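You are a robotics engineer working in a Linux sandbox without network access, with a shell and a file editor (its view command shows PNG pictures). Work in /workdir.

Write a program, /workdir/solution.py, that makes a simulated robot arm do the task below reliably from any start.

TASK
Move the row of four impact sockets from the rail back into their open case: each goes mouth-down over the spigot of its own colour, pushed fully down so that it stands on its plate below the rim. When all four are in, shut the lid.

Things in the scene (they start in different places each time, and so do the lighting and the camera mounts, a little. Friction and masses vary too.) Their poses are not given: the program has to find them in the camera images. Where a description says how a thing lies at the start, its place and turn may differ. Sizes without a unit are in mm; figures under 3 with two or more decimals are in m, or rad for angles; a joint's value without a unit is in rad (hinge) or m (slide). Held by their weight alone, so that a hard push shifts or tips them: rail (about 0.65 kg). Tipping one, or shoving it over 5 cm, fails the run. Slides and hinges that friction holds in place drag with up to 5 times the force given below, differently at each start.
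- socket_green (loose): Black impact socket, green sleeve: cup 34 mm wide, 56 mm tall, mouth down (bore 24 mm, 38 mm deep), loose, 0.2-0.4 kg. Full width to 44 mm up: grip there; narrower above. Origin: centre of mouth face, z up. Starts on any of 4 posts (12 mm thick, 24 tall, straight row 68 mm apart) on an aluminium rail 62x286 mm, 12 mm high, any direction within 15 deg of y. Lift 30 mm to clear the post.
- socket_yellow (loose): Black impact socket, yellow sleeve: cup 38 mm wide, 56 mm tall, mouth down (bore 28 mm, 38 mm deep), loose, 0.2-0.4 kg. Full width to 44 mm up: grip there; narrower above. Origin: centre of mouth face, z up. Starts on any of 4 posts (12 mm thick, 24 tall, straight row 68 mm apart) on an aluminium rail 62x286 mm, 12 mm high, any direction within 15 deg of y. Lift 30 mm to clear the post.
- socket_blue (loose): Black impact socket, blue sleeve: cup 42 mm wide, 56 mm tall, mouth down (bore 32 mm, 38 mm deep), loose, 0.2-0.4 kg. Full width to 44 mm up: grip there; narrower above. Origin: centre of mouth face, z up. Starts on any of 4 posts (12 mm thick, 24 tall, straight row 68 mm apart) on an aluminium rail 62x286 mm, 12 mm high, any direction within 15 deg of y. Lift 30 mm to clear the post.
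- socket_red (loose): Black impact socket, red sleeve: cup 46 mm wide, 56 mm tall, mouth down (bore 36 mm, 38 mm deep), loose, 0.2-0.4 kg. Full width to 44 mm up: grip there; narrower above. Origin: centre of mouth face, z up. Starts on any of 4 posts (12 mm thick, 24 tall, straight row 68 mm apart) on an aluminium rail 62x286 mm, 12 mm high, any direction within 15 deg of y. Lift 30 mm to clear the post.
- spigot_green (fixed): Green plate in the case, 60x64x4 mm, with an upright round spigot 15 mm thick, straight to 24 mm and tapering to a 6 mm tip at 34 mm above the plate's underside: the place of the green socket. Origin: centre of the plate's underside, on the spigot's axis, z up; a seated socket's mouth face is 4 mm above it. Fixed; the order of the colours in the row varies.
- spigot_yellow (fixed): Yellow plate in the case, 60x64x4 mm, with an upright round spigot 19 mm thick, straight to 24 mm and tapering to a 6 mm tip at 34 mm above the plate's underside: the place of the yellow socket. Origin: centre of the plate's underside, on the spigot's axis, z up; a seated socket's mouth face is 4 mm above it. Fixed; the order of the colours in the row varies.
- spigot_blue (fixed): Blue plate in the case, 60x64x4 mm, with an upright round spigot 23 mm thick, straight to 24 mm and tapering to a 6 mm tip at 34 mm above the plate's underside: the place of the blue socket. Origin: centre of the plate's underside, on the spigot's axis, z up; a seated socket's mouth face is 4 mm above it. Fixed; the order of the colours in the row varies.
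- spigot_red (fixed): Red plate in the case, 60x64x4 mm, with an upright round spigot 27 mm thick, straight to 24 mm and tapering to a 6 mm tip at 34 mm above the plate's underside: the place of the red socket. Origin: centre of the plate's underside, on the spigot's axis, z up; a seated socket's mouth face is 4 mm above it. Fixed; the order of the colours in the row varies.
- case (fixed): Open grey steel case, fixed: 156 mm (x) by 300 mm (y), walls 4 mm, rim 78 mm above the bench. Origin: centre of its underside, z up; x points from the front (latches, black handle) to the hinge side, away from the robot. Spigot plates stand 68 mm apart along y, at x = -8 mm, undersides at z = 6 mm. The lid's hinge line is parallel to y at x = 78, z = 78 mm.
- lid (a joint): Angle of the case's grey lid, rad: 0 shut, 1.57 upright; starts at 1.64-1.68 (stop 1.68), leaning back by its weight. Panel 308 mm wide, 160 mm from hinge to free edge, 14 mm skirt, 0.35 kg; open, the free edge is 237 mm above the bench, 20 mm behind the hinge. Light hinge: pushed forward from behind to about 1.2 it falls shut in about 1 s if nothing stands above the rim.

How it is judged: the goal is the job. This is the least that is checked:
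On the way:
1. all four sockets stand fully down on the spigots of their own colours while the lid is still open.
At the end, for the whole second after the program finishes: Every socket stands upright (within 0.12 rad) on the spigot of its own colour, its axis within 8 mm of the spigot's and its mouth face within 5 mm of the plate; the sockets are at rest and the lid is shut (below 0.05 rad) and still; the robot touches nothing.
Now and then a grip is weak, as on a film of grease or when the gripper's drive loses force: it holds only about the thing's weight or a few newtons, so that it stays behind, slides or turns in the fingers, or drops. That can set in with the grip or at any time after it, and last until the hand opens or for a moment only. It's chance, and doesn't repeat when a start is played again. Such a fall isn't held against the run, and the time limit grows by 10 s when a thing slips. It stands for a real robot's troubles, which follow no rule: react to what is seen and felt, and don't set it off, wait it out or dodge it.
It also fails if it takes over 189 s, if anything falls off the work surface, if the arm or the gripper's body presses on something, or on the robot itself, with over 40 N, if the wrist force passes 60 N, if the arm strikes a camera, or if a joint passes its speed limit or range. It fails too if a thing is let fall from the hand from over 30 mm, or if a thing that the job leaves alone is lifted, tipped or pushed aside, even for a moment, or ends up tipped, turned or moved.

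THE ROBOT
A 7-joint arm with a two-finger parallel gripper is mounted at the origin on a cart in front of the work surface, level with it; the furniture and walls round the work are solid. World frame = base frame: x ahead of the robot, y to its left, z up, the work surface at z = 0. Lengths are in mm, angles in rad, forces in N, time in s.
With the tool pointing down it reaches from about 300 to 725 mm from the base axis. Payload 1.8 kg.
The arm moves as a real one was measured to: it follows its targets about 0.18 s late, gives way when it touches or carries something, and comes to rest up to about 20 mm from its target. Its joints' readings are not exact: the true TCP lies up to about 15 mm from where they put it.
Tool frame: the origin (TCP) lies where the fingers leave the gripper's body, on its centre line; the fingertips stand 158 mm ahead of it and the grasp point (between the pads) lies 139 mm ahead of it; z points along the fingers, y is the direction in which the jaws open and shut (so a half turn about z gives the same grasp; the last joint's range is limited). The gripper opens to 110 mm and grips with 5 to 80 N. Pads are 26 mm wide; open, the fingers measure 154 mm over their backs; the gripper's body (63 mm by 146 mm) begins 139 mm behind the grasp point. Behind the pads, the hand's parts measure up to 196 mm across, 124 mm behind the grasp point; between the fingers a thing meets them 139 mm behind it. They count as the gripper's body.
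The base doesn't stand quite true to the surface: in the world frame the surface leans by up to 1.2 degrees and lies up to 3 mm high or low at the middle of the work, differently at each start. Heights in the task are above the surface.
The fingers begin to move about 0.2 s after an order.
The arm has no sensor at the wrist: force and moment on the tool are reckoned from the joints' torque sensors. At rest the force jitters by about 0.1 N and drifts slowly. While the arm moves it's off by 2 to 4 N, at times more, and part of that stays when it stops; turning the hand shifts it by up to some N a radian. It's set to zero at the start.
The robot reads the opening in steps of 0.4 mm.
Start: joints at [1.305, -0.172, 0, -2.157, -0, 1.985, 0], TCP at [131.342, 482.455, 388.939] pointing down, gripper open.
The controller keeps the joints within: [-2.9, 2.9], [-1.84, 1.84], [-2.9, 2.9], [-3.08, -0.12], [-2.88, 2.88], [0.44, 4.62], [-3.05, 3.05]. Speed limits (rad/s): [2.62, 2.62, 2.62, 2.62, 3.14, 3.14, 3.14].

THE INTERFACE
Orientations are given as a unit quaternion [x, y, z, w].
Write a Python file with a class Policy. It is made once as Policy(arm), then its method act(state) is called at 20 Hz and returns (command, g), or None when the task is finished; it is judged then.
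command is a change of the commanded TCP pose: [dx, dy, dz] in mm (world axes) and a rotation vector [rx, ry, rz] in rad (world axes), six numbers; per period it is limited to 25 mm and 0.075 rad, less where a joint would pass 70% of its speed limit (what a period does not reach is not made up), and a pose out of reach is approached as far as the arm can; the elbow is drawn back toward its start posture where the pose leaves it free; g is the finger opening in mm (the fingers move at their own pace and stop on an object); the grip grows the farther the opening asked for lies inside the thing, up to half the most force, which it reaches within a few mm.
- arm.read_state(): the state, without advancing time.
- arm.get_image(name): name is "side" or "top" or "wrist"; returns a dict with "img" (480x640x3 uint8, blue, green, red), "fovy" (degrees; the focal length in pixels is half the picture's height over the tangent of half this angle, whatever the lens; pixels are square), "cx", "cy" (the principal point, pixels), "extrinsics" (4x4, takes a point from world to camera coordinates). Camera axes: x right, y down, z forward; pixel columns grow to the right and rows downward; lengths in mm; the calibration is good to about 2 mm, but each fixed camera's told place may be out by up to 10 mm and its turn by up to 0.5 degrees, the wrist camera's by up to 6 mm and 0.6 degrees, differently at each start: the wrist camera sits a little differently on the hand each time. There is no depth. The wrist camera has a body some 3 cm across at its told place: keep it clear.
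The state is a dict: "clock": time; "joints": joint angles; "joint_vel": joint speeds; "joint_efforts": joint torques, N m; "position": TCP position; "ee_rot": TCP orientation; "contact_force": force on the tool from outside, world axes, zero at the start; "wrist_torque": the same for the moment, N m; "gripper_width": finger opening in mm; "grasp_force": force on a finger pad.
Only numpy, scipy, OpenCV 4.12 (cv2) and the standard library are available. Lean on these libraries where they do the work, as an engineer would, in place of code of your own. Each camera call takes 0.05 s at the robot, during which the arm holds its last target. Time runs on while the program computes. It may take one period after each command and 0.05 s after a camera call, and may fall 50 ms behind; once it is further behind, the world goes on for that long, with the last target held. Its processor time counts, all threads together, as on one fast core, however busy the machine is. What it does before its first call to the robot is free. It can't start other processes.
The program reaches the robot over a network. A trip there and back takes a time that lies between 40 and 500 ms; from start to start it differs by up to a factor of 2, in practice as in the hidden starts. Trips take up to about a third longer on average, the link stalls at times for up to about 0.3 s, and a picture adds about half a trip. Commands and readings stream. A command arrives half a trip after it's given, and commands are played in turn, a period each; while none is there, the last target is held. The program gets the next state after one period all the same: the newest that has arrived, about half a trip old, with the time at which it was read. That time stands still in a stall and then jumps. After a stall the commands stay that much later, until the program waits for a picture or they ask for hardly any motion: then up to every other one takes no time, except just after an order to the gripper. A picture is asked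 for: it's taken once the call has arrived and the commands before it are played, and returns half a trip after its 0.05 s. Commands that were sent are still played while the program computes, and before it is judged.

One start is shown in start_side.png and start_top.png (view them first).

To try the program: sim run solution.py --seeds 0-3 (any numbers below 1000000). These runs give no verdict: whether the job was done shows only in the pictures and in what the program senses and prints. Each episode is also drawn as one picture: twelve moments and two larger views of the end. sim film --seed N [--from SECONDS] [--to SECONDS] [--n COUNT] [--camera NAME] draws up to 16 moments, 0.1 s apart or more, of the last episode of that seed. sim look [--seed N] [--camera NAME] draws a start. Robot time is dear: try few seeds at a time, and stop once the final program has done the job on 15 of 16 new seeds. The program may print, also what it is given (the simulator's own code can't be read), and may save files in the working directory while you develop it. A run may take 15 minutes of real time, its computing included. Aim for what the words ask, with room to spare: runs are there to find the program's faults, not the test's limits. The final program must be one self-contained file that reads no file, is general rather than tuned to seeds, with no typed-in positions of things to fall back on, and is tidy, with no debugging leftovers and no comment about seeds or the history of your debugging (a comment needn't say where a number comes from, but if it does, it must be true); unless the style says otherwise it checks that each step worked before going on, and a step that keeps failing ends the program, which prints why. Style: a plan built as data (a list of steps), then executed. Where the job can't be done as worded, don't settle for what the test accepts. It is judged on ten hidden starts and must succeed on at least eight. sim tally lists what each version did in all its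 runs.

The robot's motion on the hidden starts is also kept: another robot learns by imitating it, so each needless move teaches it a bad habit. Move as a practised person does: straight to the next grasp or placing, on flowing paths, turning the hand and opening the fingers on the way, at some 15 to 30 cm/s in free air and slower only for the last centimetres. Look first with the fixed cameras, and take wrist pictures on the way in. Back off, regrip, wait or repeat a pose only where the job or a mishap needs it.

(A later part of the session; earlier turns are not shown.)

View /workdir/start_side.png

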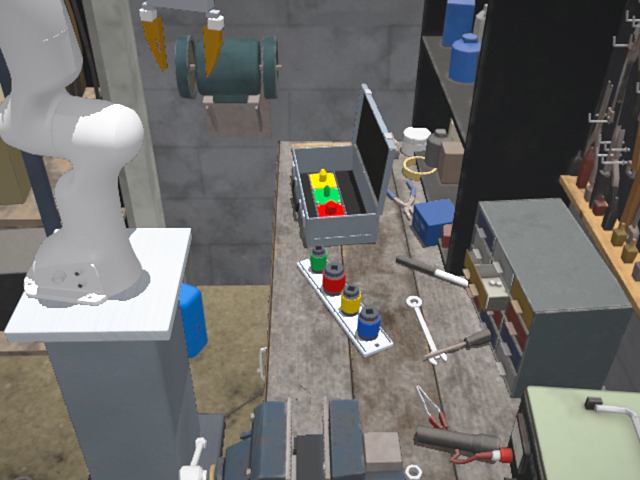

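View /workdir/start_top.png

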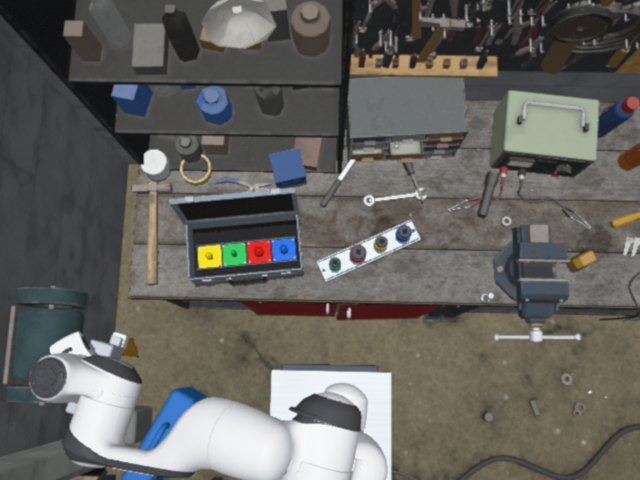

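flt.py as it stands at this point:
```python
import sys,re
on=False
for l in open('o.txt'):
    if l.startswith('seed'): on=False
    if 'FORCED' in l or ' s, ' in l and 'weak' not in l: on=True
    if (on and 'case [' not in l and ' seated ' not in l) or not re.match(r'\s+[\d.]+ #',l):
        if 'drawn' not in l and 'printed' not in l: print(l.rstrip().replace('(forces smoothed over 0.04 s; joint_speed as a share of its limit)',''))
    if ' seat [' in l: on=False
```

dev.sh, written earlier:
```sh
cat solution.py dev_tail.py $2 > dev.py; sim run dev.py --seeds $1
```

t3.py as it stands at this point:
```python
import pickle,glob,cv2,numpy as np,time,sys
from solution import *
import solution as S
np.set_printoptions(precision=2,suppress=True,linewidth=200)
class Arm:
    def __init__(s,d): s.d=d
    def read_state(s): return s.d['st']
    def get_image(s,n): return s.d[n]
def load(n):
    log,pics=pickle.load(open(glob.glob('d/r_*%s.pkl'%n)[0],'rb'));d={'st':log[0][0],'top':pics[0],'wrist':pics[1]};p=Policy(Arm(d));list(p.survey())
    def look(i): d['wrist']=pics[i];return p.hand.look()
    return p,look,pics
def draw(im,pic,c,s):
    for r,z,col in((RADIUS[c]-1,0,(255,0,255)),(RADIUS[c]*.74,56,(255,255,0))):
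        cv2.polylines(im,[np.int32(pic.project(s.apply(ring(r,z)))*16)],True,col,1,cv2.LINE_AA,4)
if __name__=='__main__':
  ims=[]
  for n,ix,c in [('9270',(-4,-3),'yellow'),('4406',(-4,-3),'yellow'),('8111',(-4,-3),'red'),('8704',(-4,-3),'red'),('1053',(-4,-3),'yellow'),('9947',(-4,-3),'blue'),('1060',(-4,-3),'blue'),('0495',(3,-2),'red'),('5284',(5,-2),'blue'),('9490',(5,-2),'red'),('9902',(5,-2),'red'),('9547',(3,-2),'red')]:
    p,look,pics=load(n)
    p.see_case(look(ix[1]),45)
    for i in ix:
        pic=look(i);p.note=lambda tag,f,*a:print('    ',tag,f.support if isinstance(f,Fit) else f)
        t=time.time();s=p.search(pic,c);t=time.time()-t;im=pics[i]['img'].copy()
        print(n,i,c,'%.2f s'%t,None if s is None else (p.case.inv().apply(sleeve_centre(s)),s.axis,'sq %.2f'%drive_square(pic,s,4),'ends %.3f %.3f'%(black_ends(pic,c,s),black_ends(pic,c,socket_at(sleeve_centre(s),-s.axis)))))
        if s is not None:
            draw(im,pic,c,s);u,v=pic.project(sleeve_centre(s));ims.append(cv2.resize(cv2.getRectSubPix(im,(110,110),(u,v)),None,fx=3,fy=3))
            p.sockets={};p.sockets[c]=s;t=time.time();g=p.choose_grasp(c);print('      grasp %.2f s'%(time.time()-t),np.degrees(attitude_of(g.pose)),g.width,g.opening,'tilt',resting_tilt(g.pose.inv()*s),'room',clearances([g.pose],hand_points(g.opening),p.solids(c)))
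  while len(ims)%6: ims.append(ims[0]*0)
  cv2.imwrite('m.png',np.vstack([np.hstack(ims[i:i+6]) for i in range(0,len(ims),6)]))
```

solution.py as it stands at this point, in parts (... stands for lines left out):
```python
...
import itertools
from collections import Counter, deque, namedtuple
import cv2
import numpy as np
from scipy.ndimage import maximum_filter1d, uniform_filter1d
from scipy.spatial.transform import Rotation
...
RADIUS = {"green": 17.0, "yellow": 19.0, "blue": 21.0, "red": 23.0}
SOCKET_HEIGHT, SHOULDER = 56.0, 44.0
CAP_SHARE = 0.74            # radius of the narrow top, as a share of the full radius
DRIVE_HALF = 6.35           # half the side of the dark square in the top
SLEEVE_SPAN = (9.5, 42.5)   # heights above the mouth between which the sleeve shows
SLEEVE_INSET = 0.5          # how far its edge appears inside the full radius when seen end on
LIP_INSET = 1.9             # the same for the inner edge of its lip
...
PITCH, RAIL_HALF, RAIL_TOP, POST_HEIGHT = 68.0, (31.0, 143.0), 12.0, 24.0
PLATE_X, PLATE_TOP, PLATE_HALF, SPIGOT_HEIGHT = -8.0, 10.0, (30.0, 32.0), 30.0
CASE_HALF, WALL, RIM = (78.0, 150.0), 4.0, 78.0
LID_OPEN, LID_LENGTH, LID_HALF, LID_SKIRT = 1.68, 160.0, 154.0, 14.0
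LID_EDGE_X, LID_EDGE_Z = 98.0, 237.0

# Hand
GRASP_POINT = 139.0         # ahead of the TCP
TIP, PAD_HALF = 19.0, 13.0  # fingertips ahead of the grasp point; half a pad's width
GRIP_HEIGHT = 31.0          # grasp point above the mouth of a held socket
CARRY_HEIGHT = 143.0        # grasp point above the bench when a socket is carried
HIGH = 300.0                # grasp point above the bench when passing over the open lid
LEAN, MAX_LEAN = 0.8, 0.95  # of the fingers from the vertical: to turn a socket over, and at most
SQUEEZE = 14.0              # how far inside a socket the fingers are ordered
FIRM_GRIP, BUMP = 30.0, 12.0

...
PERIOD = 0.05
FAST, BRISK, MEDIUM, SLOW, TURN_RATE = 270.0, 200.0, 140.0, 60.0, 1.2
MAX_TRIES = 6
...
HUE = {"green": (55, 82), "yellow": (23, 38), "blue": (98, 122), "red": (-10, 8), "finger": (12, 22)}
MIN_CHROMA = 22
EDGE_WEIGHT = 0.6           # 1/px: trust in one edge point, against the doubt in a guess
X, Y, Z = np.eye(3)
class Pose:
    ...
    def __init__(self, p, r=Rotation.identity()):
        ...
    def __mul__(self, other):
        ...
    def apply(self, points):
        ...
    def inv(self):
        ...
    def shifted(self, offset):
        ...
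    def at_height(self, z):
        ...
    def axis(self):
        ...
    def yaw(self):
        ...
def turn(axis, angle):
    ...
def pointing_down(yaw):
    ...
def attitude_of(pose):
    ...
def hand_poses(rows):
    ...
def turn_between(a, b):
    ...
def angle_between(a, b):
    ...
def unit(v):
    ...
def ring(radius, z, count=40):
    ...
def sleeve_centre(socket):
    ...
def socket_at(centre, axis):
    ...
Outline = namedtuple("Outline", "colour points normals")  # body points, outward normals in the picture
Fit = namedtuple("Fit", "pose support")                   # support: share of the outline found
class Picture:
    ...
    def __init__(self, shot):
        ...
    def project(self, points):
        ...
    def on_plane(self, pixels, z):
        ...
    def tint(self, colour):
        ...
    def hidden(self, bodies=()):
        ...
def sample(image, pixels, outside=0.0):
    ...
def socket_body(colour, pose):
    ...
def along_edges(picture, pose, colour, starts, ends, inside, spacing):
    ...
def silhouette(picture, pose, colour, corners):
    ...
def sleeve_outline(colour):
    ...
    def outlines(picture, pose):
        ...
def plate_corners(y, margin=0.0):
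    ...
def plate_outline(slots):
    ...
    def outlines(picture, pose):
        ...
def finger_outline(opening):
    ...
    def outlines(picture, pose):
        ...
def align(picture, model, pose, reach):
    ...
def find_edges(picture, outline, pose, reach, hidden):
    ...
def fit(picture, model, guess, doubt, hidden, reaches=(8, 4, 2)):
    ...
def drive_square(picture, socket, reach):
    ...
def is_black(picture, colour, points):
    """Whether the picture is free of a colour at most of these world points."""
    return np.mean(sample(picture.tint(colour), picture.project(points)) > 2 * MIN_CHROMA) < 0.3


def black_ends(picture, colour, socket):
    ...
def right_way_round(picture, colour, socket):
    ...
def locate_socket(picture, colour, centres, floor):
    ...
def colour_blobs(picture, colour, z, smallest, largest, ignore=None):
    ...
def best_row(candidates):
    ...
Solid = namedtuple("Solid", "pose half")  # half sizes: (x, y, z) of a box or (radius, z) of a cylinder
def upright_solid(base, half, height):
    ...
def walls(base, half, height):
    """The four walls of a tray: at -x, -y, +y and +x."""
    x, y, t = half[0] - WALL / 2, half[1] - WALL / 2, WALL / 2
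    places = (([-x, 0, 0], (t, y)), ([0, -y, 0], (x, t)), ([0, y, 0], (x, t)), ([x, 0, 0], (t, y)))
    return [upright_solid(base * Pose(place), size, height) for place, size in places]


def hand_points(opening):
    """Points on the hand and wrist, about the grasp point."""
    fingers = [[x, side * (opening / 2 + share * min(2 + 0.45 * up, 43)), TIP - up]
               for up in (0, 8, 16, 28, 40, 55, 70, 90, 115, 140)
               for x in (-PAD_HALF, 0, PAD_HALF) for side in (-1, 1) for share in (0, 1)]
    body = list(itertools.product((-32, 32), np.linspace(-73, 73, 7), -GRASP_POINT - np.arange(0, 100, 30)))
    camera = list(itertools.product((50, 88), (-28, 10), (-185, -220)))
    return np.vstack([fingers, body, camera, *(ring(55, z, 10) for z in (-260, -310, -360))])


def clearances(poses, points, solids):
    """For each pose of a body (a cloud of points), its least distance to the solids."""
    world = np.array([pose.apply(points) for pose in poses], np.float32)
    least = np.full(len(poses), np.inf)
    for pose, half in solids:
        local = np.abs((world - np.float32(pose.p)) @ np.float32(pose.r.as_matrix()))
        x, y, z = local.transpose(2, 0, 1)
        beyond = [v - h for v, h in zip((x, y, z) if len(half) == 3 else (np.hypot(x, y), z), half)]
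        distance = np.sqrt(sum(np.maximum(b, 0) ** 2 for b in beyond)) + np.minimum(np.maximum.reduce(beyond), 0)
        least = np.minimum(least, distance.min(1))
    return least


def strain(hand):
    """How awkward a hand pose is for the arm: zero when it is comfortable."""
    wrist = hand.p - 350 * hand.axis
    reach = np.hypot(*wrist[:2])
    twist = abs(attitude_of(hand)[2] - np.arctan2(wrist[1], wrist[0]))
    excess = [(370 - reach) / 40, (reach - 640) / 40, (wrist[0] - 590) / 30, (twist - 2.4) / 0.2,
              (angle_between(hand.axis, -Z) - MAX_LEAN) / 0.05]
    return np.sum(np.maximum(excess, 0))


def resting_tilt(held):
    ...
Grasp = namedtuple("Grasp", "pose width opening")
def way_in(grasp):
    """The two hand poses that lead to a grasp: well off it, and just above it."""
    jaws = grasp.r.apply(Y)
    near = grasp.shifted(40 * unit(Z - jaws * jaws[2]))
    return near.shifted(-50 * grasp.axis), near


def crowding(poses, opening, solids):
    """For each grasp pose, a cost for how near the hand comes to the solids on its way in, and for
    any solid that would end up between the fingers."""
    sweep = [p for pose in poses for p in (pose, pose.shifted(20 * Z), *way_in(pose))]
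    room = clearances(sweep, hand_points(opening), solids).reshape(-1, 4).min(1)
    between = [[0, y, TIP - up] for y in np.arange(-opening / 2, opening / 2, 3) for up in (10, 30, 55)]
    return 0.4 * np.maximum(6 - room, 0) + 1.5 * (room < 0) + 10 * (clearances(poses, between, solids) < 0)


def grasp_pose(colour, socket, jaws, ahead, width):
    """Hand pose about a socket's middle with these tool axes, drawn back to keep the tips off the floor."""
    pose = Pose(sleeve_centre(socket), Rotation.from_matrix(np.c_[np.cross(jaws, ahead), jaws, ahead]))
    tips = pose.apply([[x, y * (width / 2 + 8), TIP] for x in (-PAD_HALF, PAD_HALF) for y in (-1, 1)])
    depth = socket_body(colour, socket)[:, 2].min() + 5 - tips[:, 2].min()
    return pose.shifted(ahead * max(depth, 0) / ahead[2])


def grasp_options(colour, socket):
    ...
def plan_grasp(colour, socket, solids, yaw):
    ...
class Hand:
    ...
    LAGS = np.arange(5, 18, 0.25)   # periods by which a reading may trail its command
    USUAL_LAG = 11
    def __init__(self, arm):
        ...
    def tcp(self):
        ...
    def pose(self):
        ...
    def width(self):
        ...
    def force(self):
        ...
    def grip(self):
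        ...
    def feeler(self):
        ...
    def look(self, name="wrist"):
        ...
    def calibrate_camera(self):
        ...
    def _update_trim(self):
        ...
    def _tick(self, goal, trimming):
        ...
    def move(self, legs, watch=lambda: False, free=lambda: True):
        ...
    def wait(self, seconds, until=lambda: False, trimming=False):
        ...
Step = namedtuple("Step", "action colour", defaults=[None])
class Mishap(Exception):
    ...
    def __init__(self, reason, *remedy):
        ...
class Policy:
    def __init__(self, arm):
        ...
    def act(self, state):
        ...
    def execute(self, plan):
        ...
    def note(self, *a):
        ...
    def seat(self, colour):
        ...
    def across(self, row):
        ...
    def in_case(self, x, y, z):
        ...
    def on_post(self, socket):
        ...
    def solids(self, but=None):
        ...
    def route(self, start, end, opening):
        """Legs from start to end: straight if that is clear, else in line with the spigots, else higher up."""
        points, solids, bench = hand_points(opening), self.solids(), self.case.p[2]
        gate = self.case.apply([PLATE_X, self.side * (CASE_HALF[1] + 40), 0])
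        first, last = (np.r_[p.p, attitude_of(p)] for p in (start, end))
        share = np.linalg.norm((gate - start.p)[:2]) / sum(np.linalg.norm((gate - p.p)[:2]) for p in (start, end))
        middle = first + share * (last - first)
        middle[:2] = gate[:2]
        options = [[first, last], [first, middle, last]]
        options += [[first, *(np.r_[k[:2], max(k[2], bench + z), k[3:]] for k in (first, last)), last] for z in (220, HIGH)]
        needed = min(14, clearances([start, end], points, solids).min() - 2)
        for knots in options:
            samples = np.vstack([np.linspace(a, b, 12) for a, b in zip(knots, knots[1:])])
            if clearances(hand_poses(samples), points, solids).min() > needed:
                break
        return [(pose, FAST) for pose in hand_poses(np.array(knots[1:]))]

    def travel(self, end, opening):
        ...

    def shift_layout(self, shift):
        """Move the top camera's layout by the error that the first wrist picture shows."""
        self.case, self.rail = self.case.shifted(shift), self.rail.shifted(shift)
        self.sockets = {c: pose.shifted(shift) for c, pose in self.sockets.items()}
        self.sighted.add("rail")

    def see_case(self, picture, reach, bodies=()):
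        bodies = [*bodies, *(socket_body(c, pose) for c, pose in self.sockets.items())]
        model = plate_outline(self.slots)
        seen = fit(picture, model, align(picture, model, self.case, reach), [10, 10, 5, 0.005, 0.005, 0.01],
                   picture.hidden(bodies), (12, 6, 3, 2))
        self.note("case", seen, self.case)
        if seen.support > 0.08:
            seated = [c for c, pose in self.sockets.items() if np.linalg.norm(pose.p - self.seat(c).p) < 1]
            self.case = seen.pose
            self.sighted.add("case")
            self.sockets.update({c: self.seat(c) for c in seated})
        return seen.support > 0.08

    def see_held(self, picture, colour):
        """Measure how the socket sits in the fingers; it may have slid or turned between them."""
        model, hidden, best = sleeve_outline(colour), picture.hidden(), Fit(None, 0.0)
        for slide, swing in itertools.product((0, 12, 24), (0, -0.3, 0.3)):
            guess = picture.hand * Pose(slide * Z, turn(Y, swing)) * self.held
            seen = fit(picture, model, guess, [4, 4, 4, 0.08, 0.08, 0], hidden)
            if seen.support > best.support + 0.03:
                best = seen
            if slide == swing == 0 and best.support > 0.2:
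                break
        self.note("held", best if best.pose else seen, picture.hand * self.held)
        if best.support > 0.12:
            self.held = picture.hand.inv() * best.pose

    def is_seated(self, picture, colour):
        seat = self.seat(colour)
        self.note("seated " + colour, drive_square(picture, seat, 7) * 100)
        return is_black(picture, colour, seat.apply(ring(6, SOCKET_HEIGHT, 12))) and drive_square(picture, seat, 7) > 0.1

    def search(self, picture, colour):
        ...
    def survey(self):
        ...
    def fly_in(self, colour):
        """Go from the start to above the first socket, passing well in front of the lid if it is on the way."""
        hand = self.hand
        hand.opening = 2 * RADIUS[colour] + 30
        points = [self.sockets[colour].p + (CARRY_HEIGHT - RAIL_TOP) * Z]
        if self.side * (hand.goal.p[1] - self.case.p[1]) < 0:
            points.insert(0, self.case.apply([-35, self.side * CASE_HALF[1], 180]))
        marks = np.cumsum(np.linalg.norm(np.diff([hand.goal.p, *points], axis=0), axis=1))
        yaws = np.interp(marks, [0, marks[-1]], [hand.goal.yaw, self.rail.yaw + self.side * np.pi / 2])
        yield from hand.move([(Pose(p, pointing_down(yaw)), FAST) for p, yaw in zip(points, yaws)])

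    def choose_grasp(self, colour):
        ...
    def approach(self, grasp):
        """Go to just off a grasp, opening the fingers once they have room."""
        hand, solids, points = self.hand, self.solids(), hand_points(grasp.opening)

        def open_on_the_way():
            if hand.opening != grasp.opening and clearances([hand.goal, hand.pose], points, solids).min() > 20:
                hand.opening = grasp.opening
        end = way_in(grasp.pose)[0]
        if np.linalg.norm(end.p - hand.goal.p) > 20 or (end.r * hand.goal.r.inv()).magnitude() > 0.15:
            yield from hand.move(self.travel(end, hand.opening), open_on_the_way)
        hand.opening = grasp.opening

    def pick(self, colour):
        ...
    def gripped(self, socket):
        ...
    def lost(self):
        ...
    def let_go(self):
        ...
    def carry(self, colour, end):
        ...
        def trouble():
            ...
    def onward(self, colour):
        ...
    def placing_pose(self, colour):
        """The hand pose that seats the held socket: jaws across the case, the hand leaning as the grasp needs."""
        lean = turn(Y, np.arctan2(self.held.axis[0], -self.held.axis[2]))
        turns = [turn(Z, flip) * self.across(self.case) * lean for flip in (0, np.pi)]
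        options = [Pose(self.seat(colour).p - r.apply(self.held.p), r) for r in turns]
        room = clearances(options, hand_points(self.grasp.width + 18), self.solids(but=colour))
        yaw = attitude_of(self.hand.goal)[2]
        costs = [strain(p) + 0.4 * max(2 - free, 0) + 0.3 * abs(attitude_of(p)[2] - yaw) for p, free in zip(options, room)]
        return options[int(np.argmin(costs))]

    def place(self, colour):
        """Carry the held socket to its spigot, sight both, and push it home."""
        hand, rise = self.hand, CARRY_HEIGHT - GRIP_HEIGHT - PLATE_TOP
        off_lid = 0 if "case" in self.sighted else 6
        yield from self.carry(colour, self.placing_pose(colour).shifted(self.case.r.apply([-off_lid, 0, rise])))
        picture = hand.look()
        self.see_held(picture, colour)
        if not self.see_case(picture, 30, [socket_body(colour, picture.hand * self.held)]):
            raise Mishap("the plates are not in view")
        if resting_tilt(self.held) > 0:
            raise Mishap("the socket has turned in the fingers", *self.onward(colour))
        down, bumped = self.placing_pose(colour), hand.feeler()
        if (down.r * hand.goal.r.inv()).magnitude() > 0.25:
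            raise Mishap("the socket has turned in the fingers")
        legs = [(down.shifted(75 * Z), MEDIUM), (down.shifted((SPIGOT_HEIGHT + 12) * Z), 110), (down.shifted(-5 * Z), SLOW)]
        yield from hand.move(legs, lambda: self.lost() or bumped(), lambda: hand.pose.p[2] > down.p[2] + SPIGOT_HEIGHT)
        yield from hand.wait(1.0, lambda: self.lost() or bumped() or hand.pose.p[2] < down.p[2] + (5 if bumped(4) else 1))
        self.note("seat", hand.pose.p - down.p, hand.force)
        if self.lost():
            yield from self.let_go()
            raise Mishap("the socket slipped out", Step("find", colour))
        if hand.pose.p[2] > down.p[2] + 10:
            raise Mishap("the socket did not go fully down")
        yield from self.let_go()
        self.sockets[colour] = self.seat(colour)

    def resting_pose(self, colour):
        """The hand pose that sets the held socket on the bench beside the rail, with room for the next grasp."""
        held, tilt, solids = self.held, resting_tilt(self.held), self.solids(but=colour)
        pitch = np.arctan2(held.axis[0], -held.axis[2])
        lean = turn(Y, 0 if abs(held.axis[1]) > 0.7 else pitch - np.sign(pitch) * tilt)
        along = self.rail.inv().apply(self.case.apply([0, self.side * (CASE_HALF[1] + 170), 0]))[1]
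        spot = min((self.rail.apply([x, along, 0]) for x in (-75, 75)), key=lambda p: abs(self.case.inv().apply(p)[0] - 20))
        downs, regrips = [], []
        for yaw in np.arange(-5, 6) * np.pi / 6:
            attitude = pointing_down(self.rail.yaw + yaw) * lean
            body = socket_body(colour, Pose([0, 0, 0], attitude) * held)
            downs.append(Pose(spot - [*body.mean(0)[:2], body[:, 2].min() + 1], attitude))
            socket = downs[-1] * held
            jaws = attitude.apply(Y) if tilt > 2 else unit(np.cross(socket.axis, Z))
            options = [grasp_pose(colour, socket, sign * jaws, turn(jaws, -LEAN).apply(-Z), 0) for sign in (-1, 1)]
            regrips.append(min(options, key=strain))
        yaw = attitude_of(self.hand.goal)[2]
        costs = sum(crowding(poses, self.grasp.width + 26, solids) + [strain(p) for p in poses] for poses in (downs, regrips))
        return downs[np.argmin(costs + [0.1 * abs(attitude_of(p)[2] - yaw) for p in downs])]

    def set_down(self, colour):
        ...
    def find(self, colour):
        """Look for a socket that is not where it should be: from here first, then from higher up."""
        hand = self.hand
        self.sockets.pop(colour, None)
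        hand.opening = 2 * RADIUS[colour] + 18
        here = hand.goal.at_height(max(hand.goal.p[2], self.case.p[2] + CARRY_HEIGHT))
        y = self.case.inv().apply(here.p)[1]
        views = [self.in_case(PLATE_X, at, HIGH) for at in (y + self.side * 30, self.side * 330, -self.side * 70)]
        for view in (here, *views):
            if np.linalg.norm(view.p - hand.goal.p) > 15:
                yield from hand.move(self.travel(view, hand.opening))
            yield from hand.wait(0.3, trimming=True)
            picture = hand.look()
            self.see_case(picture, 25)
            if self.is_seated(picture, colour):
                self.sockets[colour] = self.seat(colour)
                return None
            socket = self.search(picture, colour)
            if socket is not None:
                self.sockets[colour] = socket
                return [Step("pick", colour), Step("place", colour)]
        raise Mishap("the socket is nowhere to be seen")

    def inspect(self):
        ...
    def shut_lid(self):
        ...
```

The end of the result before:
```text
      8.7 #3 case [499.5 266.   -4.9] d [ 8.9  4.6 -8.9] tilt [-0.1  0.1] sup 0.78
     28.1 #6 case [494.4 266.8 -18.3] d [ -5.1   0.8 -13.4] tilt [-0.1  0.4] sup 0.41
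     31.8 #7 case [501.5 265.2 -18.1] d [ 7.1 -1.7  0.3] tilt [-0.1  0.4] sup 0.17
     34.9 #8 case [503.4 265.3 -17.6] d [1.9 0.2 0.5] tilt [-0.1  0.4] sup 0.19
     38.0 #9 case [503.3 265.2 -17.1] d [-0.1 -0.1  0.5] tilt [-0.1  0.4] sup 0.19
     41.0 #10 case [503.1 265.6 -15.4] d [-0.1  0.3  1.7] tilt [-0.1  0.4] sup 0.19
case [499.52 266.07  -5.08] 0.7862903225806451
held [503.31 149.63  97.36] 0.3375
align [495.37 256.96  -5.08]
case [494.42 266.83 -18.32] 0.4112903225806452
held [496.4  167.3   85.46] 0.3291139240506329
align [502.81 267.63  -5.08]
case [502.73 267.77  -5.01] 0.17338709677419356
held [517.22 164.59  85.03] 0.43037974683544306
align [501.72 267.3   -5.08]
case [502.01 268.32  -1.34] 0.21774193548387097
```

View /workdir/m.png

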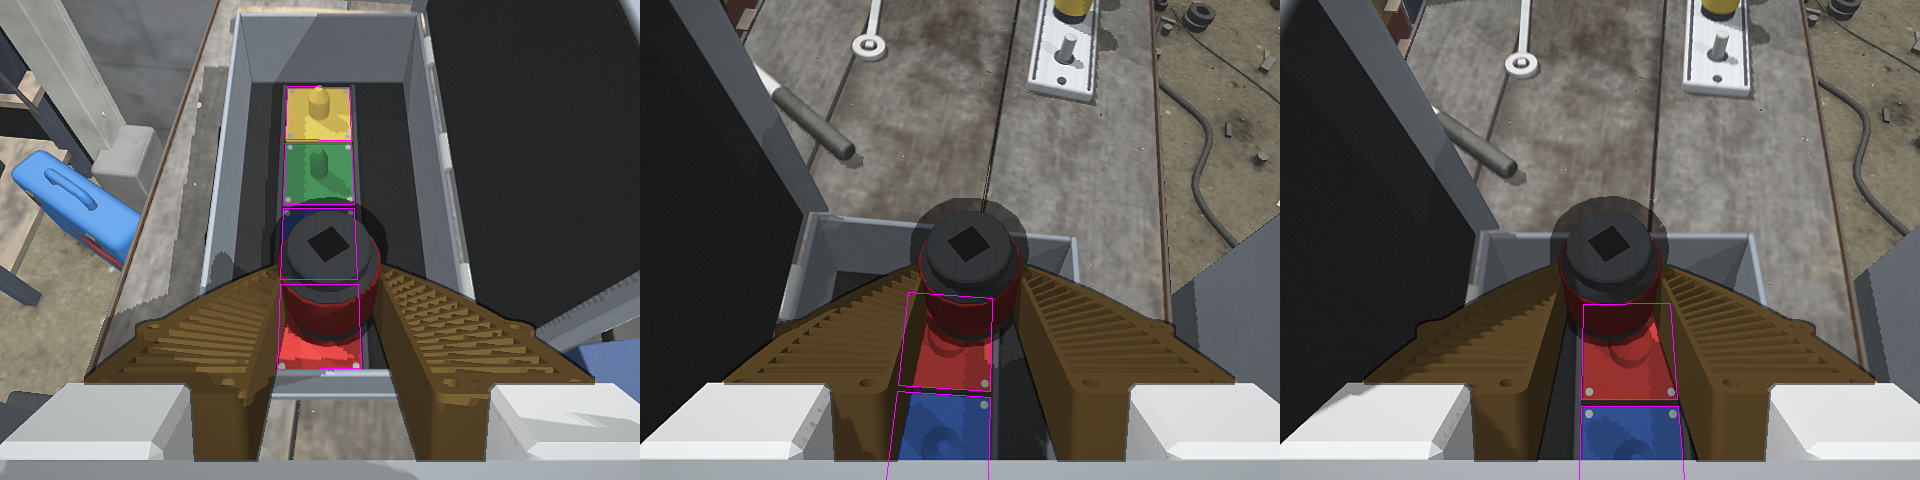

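```bash
cd /workdir; python3 - <<'E'
s=open('solution.py').read()
def rep(a,b):
    global s
    assert s.count(a)==1,(a,s.count(a)); s=s.replace(a,b)
def between(a,b,new):
    global s
    i=s.index(a);j=s.index(b,i);s=s[:i]+new+s[j:]
between("def hand_points(","    for pose, half in solids:",'''def hand_clouds(poses, opening, margin=0.0):
    """World points on the hand and wrist, for each of some hand poses; margin widens the gripper's body."""
    fingers = [[x, side * (opening / 2 + share * min(2 + 0.45 * up, 43)), TIP - up]
               for up in (0, 8, 16, 28, 40, 55, 70, 90, 115, 140)
               for x in (-PAD_HALF, 0, PAD_HALF) for side in (-1, 1) for share in (0, 1)]
    body = list(itertools.product((-32 - margin, 32 + margin), np.linspace(-73 - margin, 73 + margin, 8),
                                  -GRASP_POINT - np.arange(0, 100, 22)))
    camera = list(itertools.product((50, 88), (-28, 10), (-185, -220)))
    points = np.vstack([fingers, body, camera, *(ring(70, z, 14) for z in (-250, -280))])
    ball = np.vstack([ring(75 * np.cos(a), 75 * np.sin(a), 12) for a in (-1.2, -0.6, 0)])
    clouds = []
    for pose in poses:
        wrist = pose.p - WRIST * pose.axis
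        inward = -unit(wrist * [1, 1, 0])  # the wrist's housing bulges toward the base
        clouds.append(np.vstack([pose.apply(points), *(ball + wrist + d * inward for d in (0, 55, 110))]))
    return np.float32(clouds)


def clearances(world, solids):
    """For each cloud of world points, its least distance to the solids."""
    least = np.full(len(world), np.inf)
''')
rep("hand.p - 350 * hand.axis","hand.p - WRIST * hand.axis")
rep("GRIP_HEIGHT = 31.0 ","WRIST = 350.0               # the wrist's centre behind the grasp point\nGRIP_HEIGHT = 31.0 ")
between("    sweep = [p for pose in poses","def grasp_pose",'''    sweep = [p for pose in poses for p in (pose, pose.shifted(20 * Z), *way_in(pose), pose.shifted(90 * Z))]
    room = clearances(hand_clouds(sweep, opening, margin), solids).reshape(len(poses), -1).min(1)
    between = [[0, y, TIP - up] for y in np.arange(-opening / 2, opening / 2, 3) for up in (10, 30, 55)]
    caught = clearances(np.float32([pose.apply(between) for pose in poses]), solids) < 0
    return 0.4 * np.maximum(6 - room, 0) + 1.5 * (room < 0) + 10 * caught


''')
rep("def crowding(poses, opening, solids):","def crowding(poses, opening, solids, margin=10.0):")
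rep("points, solids, bench = hand_points(opening), self.solids(), self.case.p[2]","solids, bench = self.solids(), self.case.p[2]")
rep("clearances([start, end], points, solids)","clearances(hand_clouds([start, end], opening), solids)")
rep("clearances(hand_poses(samples), points, solids)","clearances(hand_clouds(hand_poses(samples), opening), solids)")
between("        hand, solids, points = self.hand","        end = way_in(grasp.pose)[0]",'''        hand, solids = self.hand, self.solids()

        def open_on_the_way():
            if hand.opening != grasp.opening:
                if clearances(hand_clouds([hand.goal, hand.pose], grasp.opening), solids).min() > 20:
                    hand.opening = grasp.opening
''')
between("        room = clearances(options, hand_points(","    def place(",'''        if abs(self.held.axis[0]) < 0.15 and abs(attitude_of(self.hand.goal)[2] - attitude_of(options[0])[2]) < np.pi / 2:
            return options[0]
        others = [s for s in self.solids(but=colour) if np.linalg.norm((s.pose.p - self.seat(colour).p)[:2]) > 1]
        yaw = attitude_of(self.hand.goal)[2]
        costs = [strain(p) + 0.2 * abs(attitude_of(p)[2] - yaw) for p in options]
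        return options[np.argmin(costs + crowding(options, self.grasp.width + 18, others, margin=0))]

''')
between("    def see_case(","    def see_held(",'''    def see_case(self, picture, reach, bodies=()):
        """Pose of the case by its plates in a wrist picture, or None. The joints' errors change as the
        hand leans, so only a view with the hand upright is kept for later."""
        upright = angle_between(picture.hand.axis, -Z) < 0.3
        model = plate_outline(self.slots)
        hidden = picture.hidden([*bodies, *(socket_body(c, pose) for c, pose in self.sockets.items())])
        guesses = [align(picture, model, self.case.shifted(dz * Z), reach) for dz in ((0,) if upright else (0, -12, 12))]
        seen = max((fit(picture, model, guess, [10, 10, 6, 0.005, 0.005, 0.01], hidden, (12, 6, 3, 2)) for guess in guesses),
                   key=lambda f: f.support)
        self.note("case", seen, self.case)
        if seen.support < 0.08:
            return None
        if upright:
            seated = [c for c, pose in self.sockets.items() if np.linalg.norm(pose.p - self.seat(c).p) < 1]
            self.case = seen.pose
            self.sockets.update({c: self.seat(c) for c in seated})
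            self.sighted.add("case")
        return seen.pose

''')
rep('''        if not self.see_case(picture, 30, [socket_body(colour, picture.hand * self.held)]):
''','''        case = self.see_case(picture, 30, [socket_body(colour, picture.hand * self.held)])
        if case is None:
''')
rep("down, bumped = self.placing_pose(colour), hand.feeler()","down, bumped = case * self.case.inv() * self.placing_pose(colour), hand.feeler()")
rep('''        hand, rise = self.hand, CARRY_HEIGHT - GRIP_HEIGHT - PLATE_TOP
''','''        hand = self.hand
        rise = CARRY_HEIGHT - GRIP_HEIGHT - PLATE_TOP + 20 * abs(self.held.axis[0])
''')
rep('''        return is_black(picture, colour, seat.apply(ring(6, SOCKET_HEIGHT, 12))) and drive_square(picture, seat, 7) > 0.1''',
'''        top = seat.apply(ring(7, SOCKET_HEIGHT, 16))
        return all(is_black(picture, c, top) for c in RADIUS) and drive_square(picture, seat, 7) > 0.13''')
rep("> 2 * MIN_CHROMA) < 0.3","> 2 * MIN_CHROMA) < 0.25")
between("        along = self.rail.inv()","            attitude = pointing_down(self.rail.yaw",'''        spots = []
        for distance in (150, 240):
            along = self.rail.inv().apply(self.case.apply([0, self.side * (CASE_HALF[1] + distance), 0]))[1]
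            spots.append(min((self.rail.apply([x, along, 0]) for x in (-75, 75)),
                             key=lambda p: abs(self.case.inv().apply(p)[0] - 20)))
        downs, regrips = [], []
        for spot, yaw in itertools.product(spots, np.arange(-5, 6) * np.pi / 6):
''')
open('solution.py','w').write(s)
E
sed -i 's/clearances(\[g.pose\],hand_points(g.opening),/clearances(hand_clouds([g.pose],g.opening),/' t3.py; python3 t3.py | grep grasp;  sh dev.sh 50-57 drop_tail.py > o.txt; python3 flt.py
```

```text
      grasp 0.34 s [39.37 -9.58 15.97] 38.0 64.0 tilt 1.5707963267948966 room [9.52]
      grasp 0.36 s [ 39.16 -10.42  14.75] 38.0 64.0 tilt 1.5707963267948966 room [10.45]
      grasp 0.32 s [-44.23 -12.01 105.19] 46.0 72.0 tilt 0 room [32.3]
      grasp 0.34 s [-44.39 -11.41 104.41] 46.0 72.0 tilt 0 room [30.98]
      grasp 0.50 s [-45.11  11.15  74.52] 46.0 72.0 tilt 1.5707963267948966 room [16.05]
      grasp 0.51 s [-45.1   11.16  74.52] 46.0 72.0 tilt 1.5707963267948966 room [16.65]
      grasp 0.33 s [-31.73  -3.9   49.66] 38.0 64.0 tilt 1.5707963267948966 room [12.5]
      grasp 0.31 s [-31.72  -3.91  49.68] 38.0 64.0 tilt 1.5707963267948966 room [14.45]
      grasp 0.31 s [-3.98 -0.09  1.33] 56.0 82.0 tilt 1.5707963267948966 room [1.57]
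      grasp 0.32 s [-3.35 22.86  0.63] 56.0 82.0 tilt 1.5707963267948966 room [1.31]
      grasp 0.55 s [ -2.44 -22.85   0.53] 46.0 72.0 tilt 3.141592653589793 room [4.15]
      grasp 0.29 s [ 6.04 22.36 -6.27] 56.0 82.0 tilt 1.5707963267948966 room [1.15]
      grasp 0.08 s [-10.79  -0.34  -0.03] 46.0 60.0 tilt 0 room [1.34]
      grasp 0.52 s [ -0.12  -1.65 -45.44] 46.0 72.0 tilt 3.141592653589793 room [-1.72]
      grasp 0.30 s [ 2.06 11.37 -2.94] 56.0 82.0 tilt 1.5707963267948966 room [-0.63]
      grasp 0.30 s [ -2.55 -22.78  -6.49] 56.0 82.0 tilt 1.5707963267948966 room [7.76]
seed 50: ran (74.54 s, 0.78 s of it while the program computed)
  peaks : {'wrist_N': 9.26, 'joint_speed': 0.69}
      3.5 #2 socket green [ 454.1 -100.5   10.1] d [17.7  0.2 -1.9] tilt [ 0.  -0.1] sup 0.99
      6.0 #2 grip 31.0 40.0 [-1.6 -0.7 -1.3] [ -0.    0.  -88.1] 34.0 64.0
    FORCED DROP green 0.79 [ -24.8 -103.6  141.7]
      8.3 #3 held [466.5 230.9  91.8] d [  1.2  -8.5 -23. ] tilt [-2.3 16.1] sup 0.00
      8.8 #3 seat [-12.4  -2.   99. ] [ 8.4 -1.6  0.2]
    8.9 s, place green: the socket slipped out
      9.2 #4 search green [440.9 277.4   1.1] d [-40.4  29.7 -11.8] tilt [-16.6 -16.3] sup 0.24
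     11.0 #5 search green [437.4 236.1  22.2] d [-48.   -7.5   9.4] tilt [ 5.7 57. ] sup 0.59
     13.4 #6 socket green [432.6 237.9  23.9] d [-4.7  1.8  1.6] tilt [ 4.8 57.1] sup 0.67
     16.6 #6 grip 52.9 40.1 [-0.   1.   4.4] [ 1.1 11.4 -5.8] 56.0 82.0
     21.0 #6 down [-3.9 -1.2 -0.1] [0.2 2.5 8.4] [-0.  -0.  31.9]
     23.9 #7 socket green [536.7 -44.   13. ] d [-4.5 -0.  -2.1] tilt [-31.  48.] sup 0.78
     27.1 #7 grip 30.2 40.0 [ 0.6 -0.4  4.4] [-38.9 -24.2 -58.1] 34.0 60.0
     29.5 #8 held [483.7 230.1 125.6] d [-0.1 -0.5  0.7] tilt [-2.6  3.7] sup 0.35
     32.8 #8 seat [-2.   1.1  2.7] [ 7.7  0.5 -4.1]
    62.1 s, place yellow: the grip was weak, gripped again
    Done after 72.7 s: all sockets seated, lid shut.
    /workdir/d/r_7192558037.pkl
seed 51: ran (70.18 s, 0.7 s of it while the program computed)
  peaks : {'wrist_N': 9.59, 'joint_speed': 0.72}
      2.8 #2 socket blue [495.1 116.6  12.8] d [  7.7 -12.3   0.8] tilt [-0.2  0.2] sup 1.00
      5.1 #2 grip 39.3 42.5 [1.  0.8 1.7] [ 0.  -0.  99.3] 42.0 72.0
      6.6 #3 held [450.1   1.9 105.9] d [0.3 0.4 0.1] tilt [-0.6  0.9] sup 0.33
      8.9 #3 seat [-2.2  0.2  0.4] [-0.6 -1.1 -1.1]
    FORCED DROP red 0.05 [ -5.9 340.3 139.6]
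    24.5 s, place red: the socket slipped out
     28.1 #9 search red [599.7 264.6  18. ] d [152.9 343.7   9.7] tilt [-9.3 56.5] sup 0.79
     30.1 #10 socket red [596.5 266.8  21.9] d [-3.2  2.3  3.8] tilt [-7.8 56.4] sup 0.51
     33.2 #10 grip 42.7 40.0 [-1.1 -1.2  7.3] [  1.8 -11.3  99.3] 46.0 72.0
     37.6 #10 down [-0.6  0.8 -3.8] [-0.9  1.  -1.5] [  2.3   6.  159.3]
     39.9 #11 socket red [562.7 281.   22.6] d [-7.1  6.  -1.2] tilt [-53.7  19.7] sup 0.84
     42.8 #11 grip 44.2 14.0 [ 0.4 -2.3  7.6] [-16.2 -42.9 159.3] 46.0 72.0
     45.4 #12 held [441.3 -64.2 129.3] d [-0.2 -0.3  0.2] tilt [-4.2  1.3] sup 0.47
     48.6 #12 seat [ 0.4  2.8 11.5] [-5.5 -1.2  8.5]
    48.6 s, place red: the socket did not go fully down
     49.8 #13 held [454.1 -80.3 118.4] d [ 0.1 -0.1  0.1] tilt [-1.   0.7] sup 0.45
     53.1 #13 seat [-2.1  1.7  5.3] [ 1.8  0.1 -1.1]
    Done after 68.3 s: all sockets seated, lid shut.
    /workdir/d/r_7172480530.pkl
seed 52: ran (72.9 s, 1.72 s of it while the program computed)
  peaks : {'wrist_N': 4.85, 'joint_speed': 0.28}
      2.8 #2 socket red [442.7 105.5  14.9] d [5.8 4.4 2.9] tilt [-0.1  0.2] sup 1.00
      5.1 #2 grip 43.5 42.6 [ 1.5 -0.9  1.9] [-0.  -0.  66.3] 46.0 76.0
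    7.3 s, place red: the grip was weak, gripped again
      9.7 #3 held [ 429.8 -242.9  116.9] d [ 0.   2.3 -0.7] tilt [-0.2  2.1] sup 0.28
     12.0 #3 seat [-0.7  0.6  3.7] [-1.7 -1.   6. ]
    FORCED DROP blue 0.07 [-11.4 416.6 143.6]
    28.6 s, place blue: the socket slipped out
     28.8 #7 search blue [372.6 188.   27.8] d [-78.6 375.2  17.1] tilt [-50.8  26.3] sup 0.21
     30.6 #8 search blue [314.8 247.8   2.7] d [-136.2  439.6   -8.9] tilt [-30.7  12. ] sup 0.30
     32.3 #9 search blue [607.4 261.8  29.1] d [155.4 452.9  16.8] tilt [52.7 22.3] sup 0.26
    35.2 s, find blue: the socket is nowhere to be seen
     39.4 #13 search blue [630.9 289.    6.3] d [179.4 482.6  -3.5] tilt [  5.6 -41.6] sup 0.25
    42.4 s, find blue: the socket is nowhere to be seen
     46.7 #17 search blue [633.1 290.7   3. ] d [181.6 484.1  -7. ] tilt [ -7.6 -28.8] sup 0.27
    49.5 s, find blue: the socket is nowhere to be seen
     53.8 #21 search blue [606.4 262.1  27.5] d [154.9 455.2  17.1] tilt [52.8 21.8] sup 0.26
    56.7 s, find blue: the socket is nowhere to be seen
     61.0 #25 search blue [643.8 245.8  25.3] d [192.4 439.2  15.1] tilt [-19.8  53.1] sup 0.24
    63.9 s, find blue: the socket is nowhere to be seen
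     68.4 #29 search blue [640.4 265.5   4.9] d [188.9 459.2  -4.8] tilt [-22.3  27. ] sup 0.24
    71.0 s, find blue: the socket is nowhere to be seen
    Giving up: 'find blue' did not succeed in 6 tries.
    /workdir/d/r_7197451026.pkl
seed 53: ran (35.14 s, 1.68 s of it while the program computed)
  peaks : {'wrist_N': 6.02, 'joint_speed': 0.73}
      2.8 #2 socket yellow [458.2 104.4  16.4] d [ 9.1 -1.4  4.4] tilt [0.  0.1] sup 1.00
      5.1 #2 grip 34.8 40.0 [ 1.8 -0.8  1.9] [ 0.  -0.  93.6] 38.0 68.0
      6.9 #3 held [ 458.2 -108.7  112.7] d [ 0.   0.9 -0.1] tilt [-0.5  0.1] sup 0.24
      9.2 #3 seat [-1.2  0.4  0.5] [-3.3  0.7 10.4]
    FORCED DROP green 0.46 [  0.3 211.  145.9]
     15.3 #5 held [460.2 -37.2 120.9] d [-0.2  8.9  2. ] tilt [  1.  -19.5] sup 0.06
     15.7 #5 seat [  1.8   1.1 106. ] [-1.   1.2  1. ]
    15.9 s, place green: the socket slipped out
     16.2 #6 search green [377.7  35.5  20.6] d [-80.   86.2   6.4] tilt [ 55.3 -15. ] sup 0.75
     17.7 #7 socket green [429.2  23.3  19.6] d [ 1.4  1.4 -1. ] tilt [-55.2  15.2] sup 0.78
     20.7 #7 grip 53.3 40.0 [-1.3 -1.6  6.2] [-11.    3.1  74.8] 56.0 82.0
     24.9 #7 down [ 0.8  0.5 -2.7] [0.6 1.  2.2] [-0.  -0.  63.6]
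     27.9 #8 socket green [558.5 151.4  17.1] d [ 3.1 11.4 -4.4] tilt [-51.6  24.5] sup 0.78
    27.9 s, pick green: the socket lies otherwise than it seemed
     29.6 #9 socket green [512.4 168.6  18.6] d [ 0.8 -5.1 -2.7] tilt [ 51.4 -25.1] sup 0.75
    29.6 s, pick green: the socket lies otherwise than it seemed
     31.3 #10 socket green [559.1 150.9  16.5] d [0.  5.1 0.6] tilt [-51.5  24.7] sup 0.79
    31.3 s, pick green: the socket lies otherwise than it seemed
     33.4 #11 socket green [512.4 168.6  18.9] d [-0.  -4.7 -2. ] tilt [ 51.3 -25.3] sup 0.73
    33.4 s, pick green: the socket lies otherwise than it seemed
    Giving up: 'pick green' did not succeed in 6 tries.
    /workdir/d/r_7124687235.pkl
seed 54: ran (73.62 s, 1.07 s of it while the program computed)
  peaks : {'wrist_N': 10.14, 'joint_speed': 0.61}
      2.7 #2 socket blue [540.6 178.8  15.8] d [-0.7 -0.3  3.8] tilt [-0.1 -0. ] sup 1.00
      4.8 #2 grip 38.9 40.0 [1.4 1.6 1.6] [-0.  -0.  86.4] 42.0 72.0
    FORCED DROP blue 0.74 [ -8.1 168.3 144.3]
      6.8 #3 held [456.4 -70.   97.3] d [ -3.    9.6 -23.2] tilt [ -2.9 -17.8] sup 0.11
      7.2 #3 seat [ -5.1   4.4 111.5] [1.2 0.1 0.7]
    7.3 s, place blue: the socket slipped out
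      7.6 #4 search blue [ 417.9 -187.3   23.7] d [-45.8 -95.1  14.3] tilt [ 2.6 57.2] sup 0.44
      9.3 #5 search blue [ 395.8 -165.4   27.1] d [-67.8 -70.5  16.5] tilt [57.1 -1. ] sup 0.24
     11.0 #6 search blue [279.6 300.6  25.6] d [-186.4  394.4   15.7] tilt [25.8 51.1] sup 0.41
     13.8 #7 search blue [ 415.6 -190.    20. ] d [-45.4 -92.8  11. ] tilt [ 0.3 57.3] sup 0.80
     16.2 #8 socket blue [ 417.2 -189.9   25.5] d [1.5 0.1 5.5] tilt [ 0.2 57.3] sup 0.77
     19.2 #8 grip 52.9 40.1 [ 7.2 -2.1 15.6] [ 0.3 22.9 -0.2] 56.0 82.0
     23.6 #8 down [-3.8 -0.1 -3.1] [-3.5  4.7  1.5] [-0.   0.  -3.6]
     26.4 #9 socket blue [462.1  73.4  23.2] d [ 3.2  0.  -1.7] tilt [ 3.3 57.1] sup 0.84
     29.4 #9 grip 38.9 40.0 [ 3.2 -0.5  6.7] [-45.7   2.8  86.4] 42.0 68.0
     31.7 #10 held [442.3 -92.7 129.8] d [-0.  -0.6  0.3] tilt [-1.4  3.3] sup 0.41
     33.9 #10 seat [0.4 1.  2.5] [-0.5  0.5  4. ]
    50.4 s, place yellow: the grip was weak, gripped again
    Done after 72.0 s: all sockets seated, lid shut.
    /workdir/d/r_7231033303.pkl
seed 55: ran (66.11 s, 0.82 s of it while the program computed)
  peaks : {'wrist_N': 6.92, 'joint_speed': 0.57}
      2.9 #2 socket blue [459.8  37.1  15.2] d [17.8 -8.4  3.2] tilt [-0.1  0.2] sup 0.92
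      5.1 #2 grip 38.9 40.0 [ 1.  -1.3  2.2] [  0.   -0.  102.7] 42.0 72.0
      7.2 #3 held [ 426.5 -254.9  118.5] d [-0.3  1.5  0.8] tilt [-0.3  1.8] sup 0.30
      9.4 #3 seat [-0.2  0.4  3.7] [-0.7  2.6  2.7]
    FORCED DROP green 0.25 [-46.6 356.9 145.4]
    36.2 s, place green: the socket slipped out
     36.5 #9 search green [336.6  68.1  15.3] d [-107.4  273.1    1.6] tilt [52.7 22.5] sup 0.68
     38.7 #10 socket green [386.   89.7  16.2] d [1.6 1.1 2. ] tilt [-52.6 -22.7] sup 0.61
     41.8 #10 grip 30.2 40.0 [-1.2 -0.4  3.5] [ 0.   0.  23.2] 34.0 60.0
     46.9 #10 down [ 0.2 -0.5 -4.8] [-3.7  1.7  0.1] [ -0.1  -0.  -77.3]
     49.0 #11 socket green [521.3 128.7  17.2] d [ 5.5 -1.1 -3. ] tilt [-13.   55.6] sup 0.77
     52.1 #11 grip 29.1 41.3 [2.4 0.9 6. ] [-44.7 -10.1 -77.3] 34.0 60.0
     54.6 #12 held [ 431.8 -194.4  145.3] d [-0.1 -0.5  0.6] tilt [-2.8  3.4] sup 0.33
     57.0 #12 seat [5.7 2.8 3.1] [-4.7  4.5  1.4]
    Done after 64.5 s: all sockets seated, lid shut.
    /workdir/d/r_7259940911.pkl
seed 56: ran (61.64 s, 1.32 s of it while the program computed)
  peaks : {'wrist_N': 4.93, 'joint_speed': 0.65}
      3.3 #2 socket red [479.  -22.3  16.2] d [0.3 3.4 4.2] tilt [-0.1  0.2] sup 0.94
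      5.6 #2 grip 43.1 37.7 [ 0.7 -0.3  1.7] [ -0.    0.  -89.3] 46.0 76.0
      7.4 #3 held [436.4 201.6 113.7] d [-0.5  1.6  0. ] tilt [-0.4  1.2] sup 0.32
     10.0 #3 seat [-0.9  0.8  1.6] [-6.5  2.4  3.1]
    FORCED DROP blue 0.12 [   2.3 -277.8  143.1]
    17.0 s, place blue: the socket slipped out
     17.3 #5 search blue [358.9  23.4  22. ] d [ -89.3 -247.3   15. ] tilt [-9.  56.6] sup 0.80
     19.3 #6 socket blue [379.1  40.5  20.5] d [ 28.4 -34.2   0. ] tilt [  9.  -56.6] sup 0.00
     23.4 #6 grip 28.0 0.0 [1.9 1.9 5.3] [ 45.3   7.2 -80.9] 42.0 68.0
    23.5 s, pick blue: the fingers did not close on the socket
     24.9 #7 search blue [401.4 240.3  21.1] d [-46.8 -30.4  14.1] tilt [57.3  1.4] sup 0.13
     31.1 #10 search blue [699.  325.2   1.7] d [246.9  57.5  -7. ] tilt [-16.4 -29.2] sup 0.24
    31.1 s, find blue: the socket is nowhere to be seen
     32.1 #11 search blue [659.9 264.6   4.7] d [207.7  -3.2  -4.4] tilt [-16.3  30.9] sup 0.24
     33.3 #12 search blue [659.2 264.    4. ] d [207.1  -3.4  -5.5] tilt [-14.8  28.3] sup 0.27
     38.4 #14 search blue [659.8 265.1   3.2] d [207.8  -2.9  -5.3] tilt [-15.8  27.2] sup 0.24
    38.4 s, find blue: the socket is nowhere to be seen
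     39.1 #15 search blue [666.8 298.   24.4] d [214.8  30.2  15.6] tilt [53.4 18.4] sup 0.27
     40.4 #16 search blue [658.9 264.2   4.4] d [206.8  -3.2  -5.1] tilt [-14.8  26.9] sup 0.25
     45.5 #18 search blue [698.2 323.9   3. ] d [246.2  55.9  -5.7] tilt [-15.2 -29.4] sup 0.23
    45.5 s, find blue: the socket is nowhere to be seen
     46.1 #19 search blue [698.  323.7   3.7] d [246.   55.7  -5.7] tilt [-15.2 -29.2] sup 0.23
     47.4 #20 search blue [665.  284.9   2. ] d [212.9  17.5  -7.5] tilt [-24.4   5.9] sup 0.26
     52.5 #22 search blue [635.  283.1   3.3] d [183.   15.2  -5.8] tilt [44.6 -6.4] sup 0.25
    52.5 s, find blue: the socket is nowhere to be seen
     53.2 #23 search blue [659.8 265.3   4.1] d [207.8  -2.6  -4.9] tilt [-15.5  27.5] sup 0.23
     54.5 #24 search blue [660.  264.6   4.3] d [207.9  -2.9  -5. ] tilt [-16.4  27.3] sup 0.24
     57.0 #25 search blue [279.6 133.1   1.4] d [-168.9 -126.2   -5.5] tilt [ 14.5 -24.8] sup 0.17
     59.7 #26 search blue [659.1 264.    4.1] d [207.   -4.   -5.1] tilt [-14.7  28.7] sup 0.24
    59.7 s, find blue: the socket is nowhere to be seen
    Giving up: 'find blue' did not succeed in 6 tries.
    /workdir/d/r_7264862260.pkl
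seed 57: ran (81.08 s, 1.12 s of it while the program computed)
  peaks : {'wrist_N': 9.53, 'joint_speed': 0.68}
      3.3 #2 socket yellow [458.5 -66.1  15.5] d [ 0.7 -5.7  3.5] tilt [-0.2 -0. ] sup 1.00
      5.3 #2 grip 34.4 40.0 [ 1.1 -0.2  2.4] [ -0.   0. -71.] 38.0 68.0
    6.5 s, place yellow: the socket slipped out
      6.8 #3 search yellow [466.7 -64.6  14.5] d [   3.5 -276.1    1.7] tilt [-1.7  1.2] sup 0.99
      8.0 #4 socket yellow [465.9 -64.9  14.6] d [-0.8 -0.3  0. ] tilt [-1.5  1. ] sup 1.00
     10.0 #4 grip 33.6 39.8 [ 0.4 -2.6  3.5] [ -0.   0. -71.] 38.0 68.0
     12.0 #5 held [457.9 197.2 118. ] d [0.7 1.  1.4] tilt [-1.8  0. ] sup 0.29
     14.1 #5 seat [-1.  -0.3  2.9] [ 3.3 -0.8 11.9]
    20.4 s, place green: the grip was weak, gripped again
    FORCED DROP green 0.08 [  19.4 -355.5  140.2]
    22.0 s, place green: the socket slipped out
     22.3 #7 search green [ 532.3 -107.5   23.6] d [  71.9 -252.8   12.7] tilt [49.1 28.8] sup 0.25
     23.9 #8 search green [ 569.  -117.1   19.3] d [ 106.2 -258.5    9.4] tilt [-28.6  49.6] sup 0.72
     25.9 #9 socket green [538.  -66.3  18.9] d [-5.   5.7  1.3] tilt [ 29.6 -48.7] sup 0.49
     29.0 #9 grip 28.7 40.1 [ 0.5 -0.3  9.8] [  0.    0.  -60.1] 34.0 60.0
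     33.2 #9 down [-2.1  1.  -2.9] [ 8.2  3.4 -1.8] [   1.7   -0.3 -101. ]
     35.1 #10 socket green [ 408.  -131.6   13.6] d [-9.5  2.6 -6.9] tilt [-10.2 -56.2] sup 0.84
     38.1 #10 grip 25.7 40.1 [2.6 1.7 7.4] [  45.    -8.7 -101. ] 34.0 60.0
    38.3 s, pick green: the fingers did not close on the socket
     39.7 #11 search green [ 400.4 -182.7   16.3] d [ -62.4 -324.1    6.4] tilt [ 9.8 56.3] sup 0.80
     41.0 #12 socket green [ 409.1 -130.6   11.7] d [-0.1  0.9 -1. ] tilt [ -9.7 -56.3] sup 0.82
     44.0 #12 grip 28.7 40.1 [ 0.  -0.6  3.9] [ 45.2  -7.8 -99.8] 34.0 60.0
     46.4 #13 held [445.3 114.4 144.9] d [ 0.3  1.3 -2.1] tilt [-4.5 -5.4] sup 0.38
     48.8 #13 seat [ -7.  -22.4  11.3] [ 3.4  2.4 11.5]
    48.8 s, place green: the socket did not go fully down
     49.9 #14 held [477.1 142.6 108.2] d [-0.2 -0.2 -0.9] tilt [-1.1 -2.2] sup 0.30
     53.2 #14 seat [ 1.2 -0.2  5.5] [7.3 2.1 0.6]
    Done after 79.5 s: all sockets seated, lid shut.
    /workdir/d/r_7337489486.pkl
8 run
```

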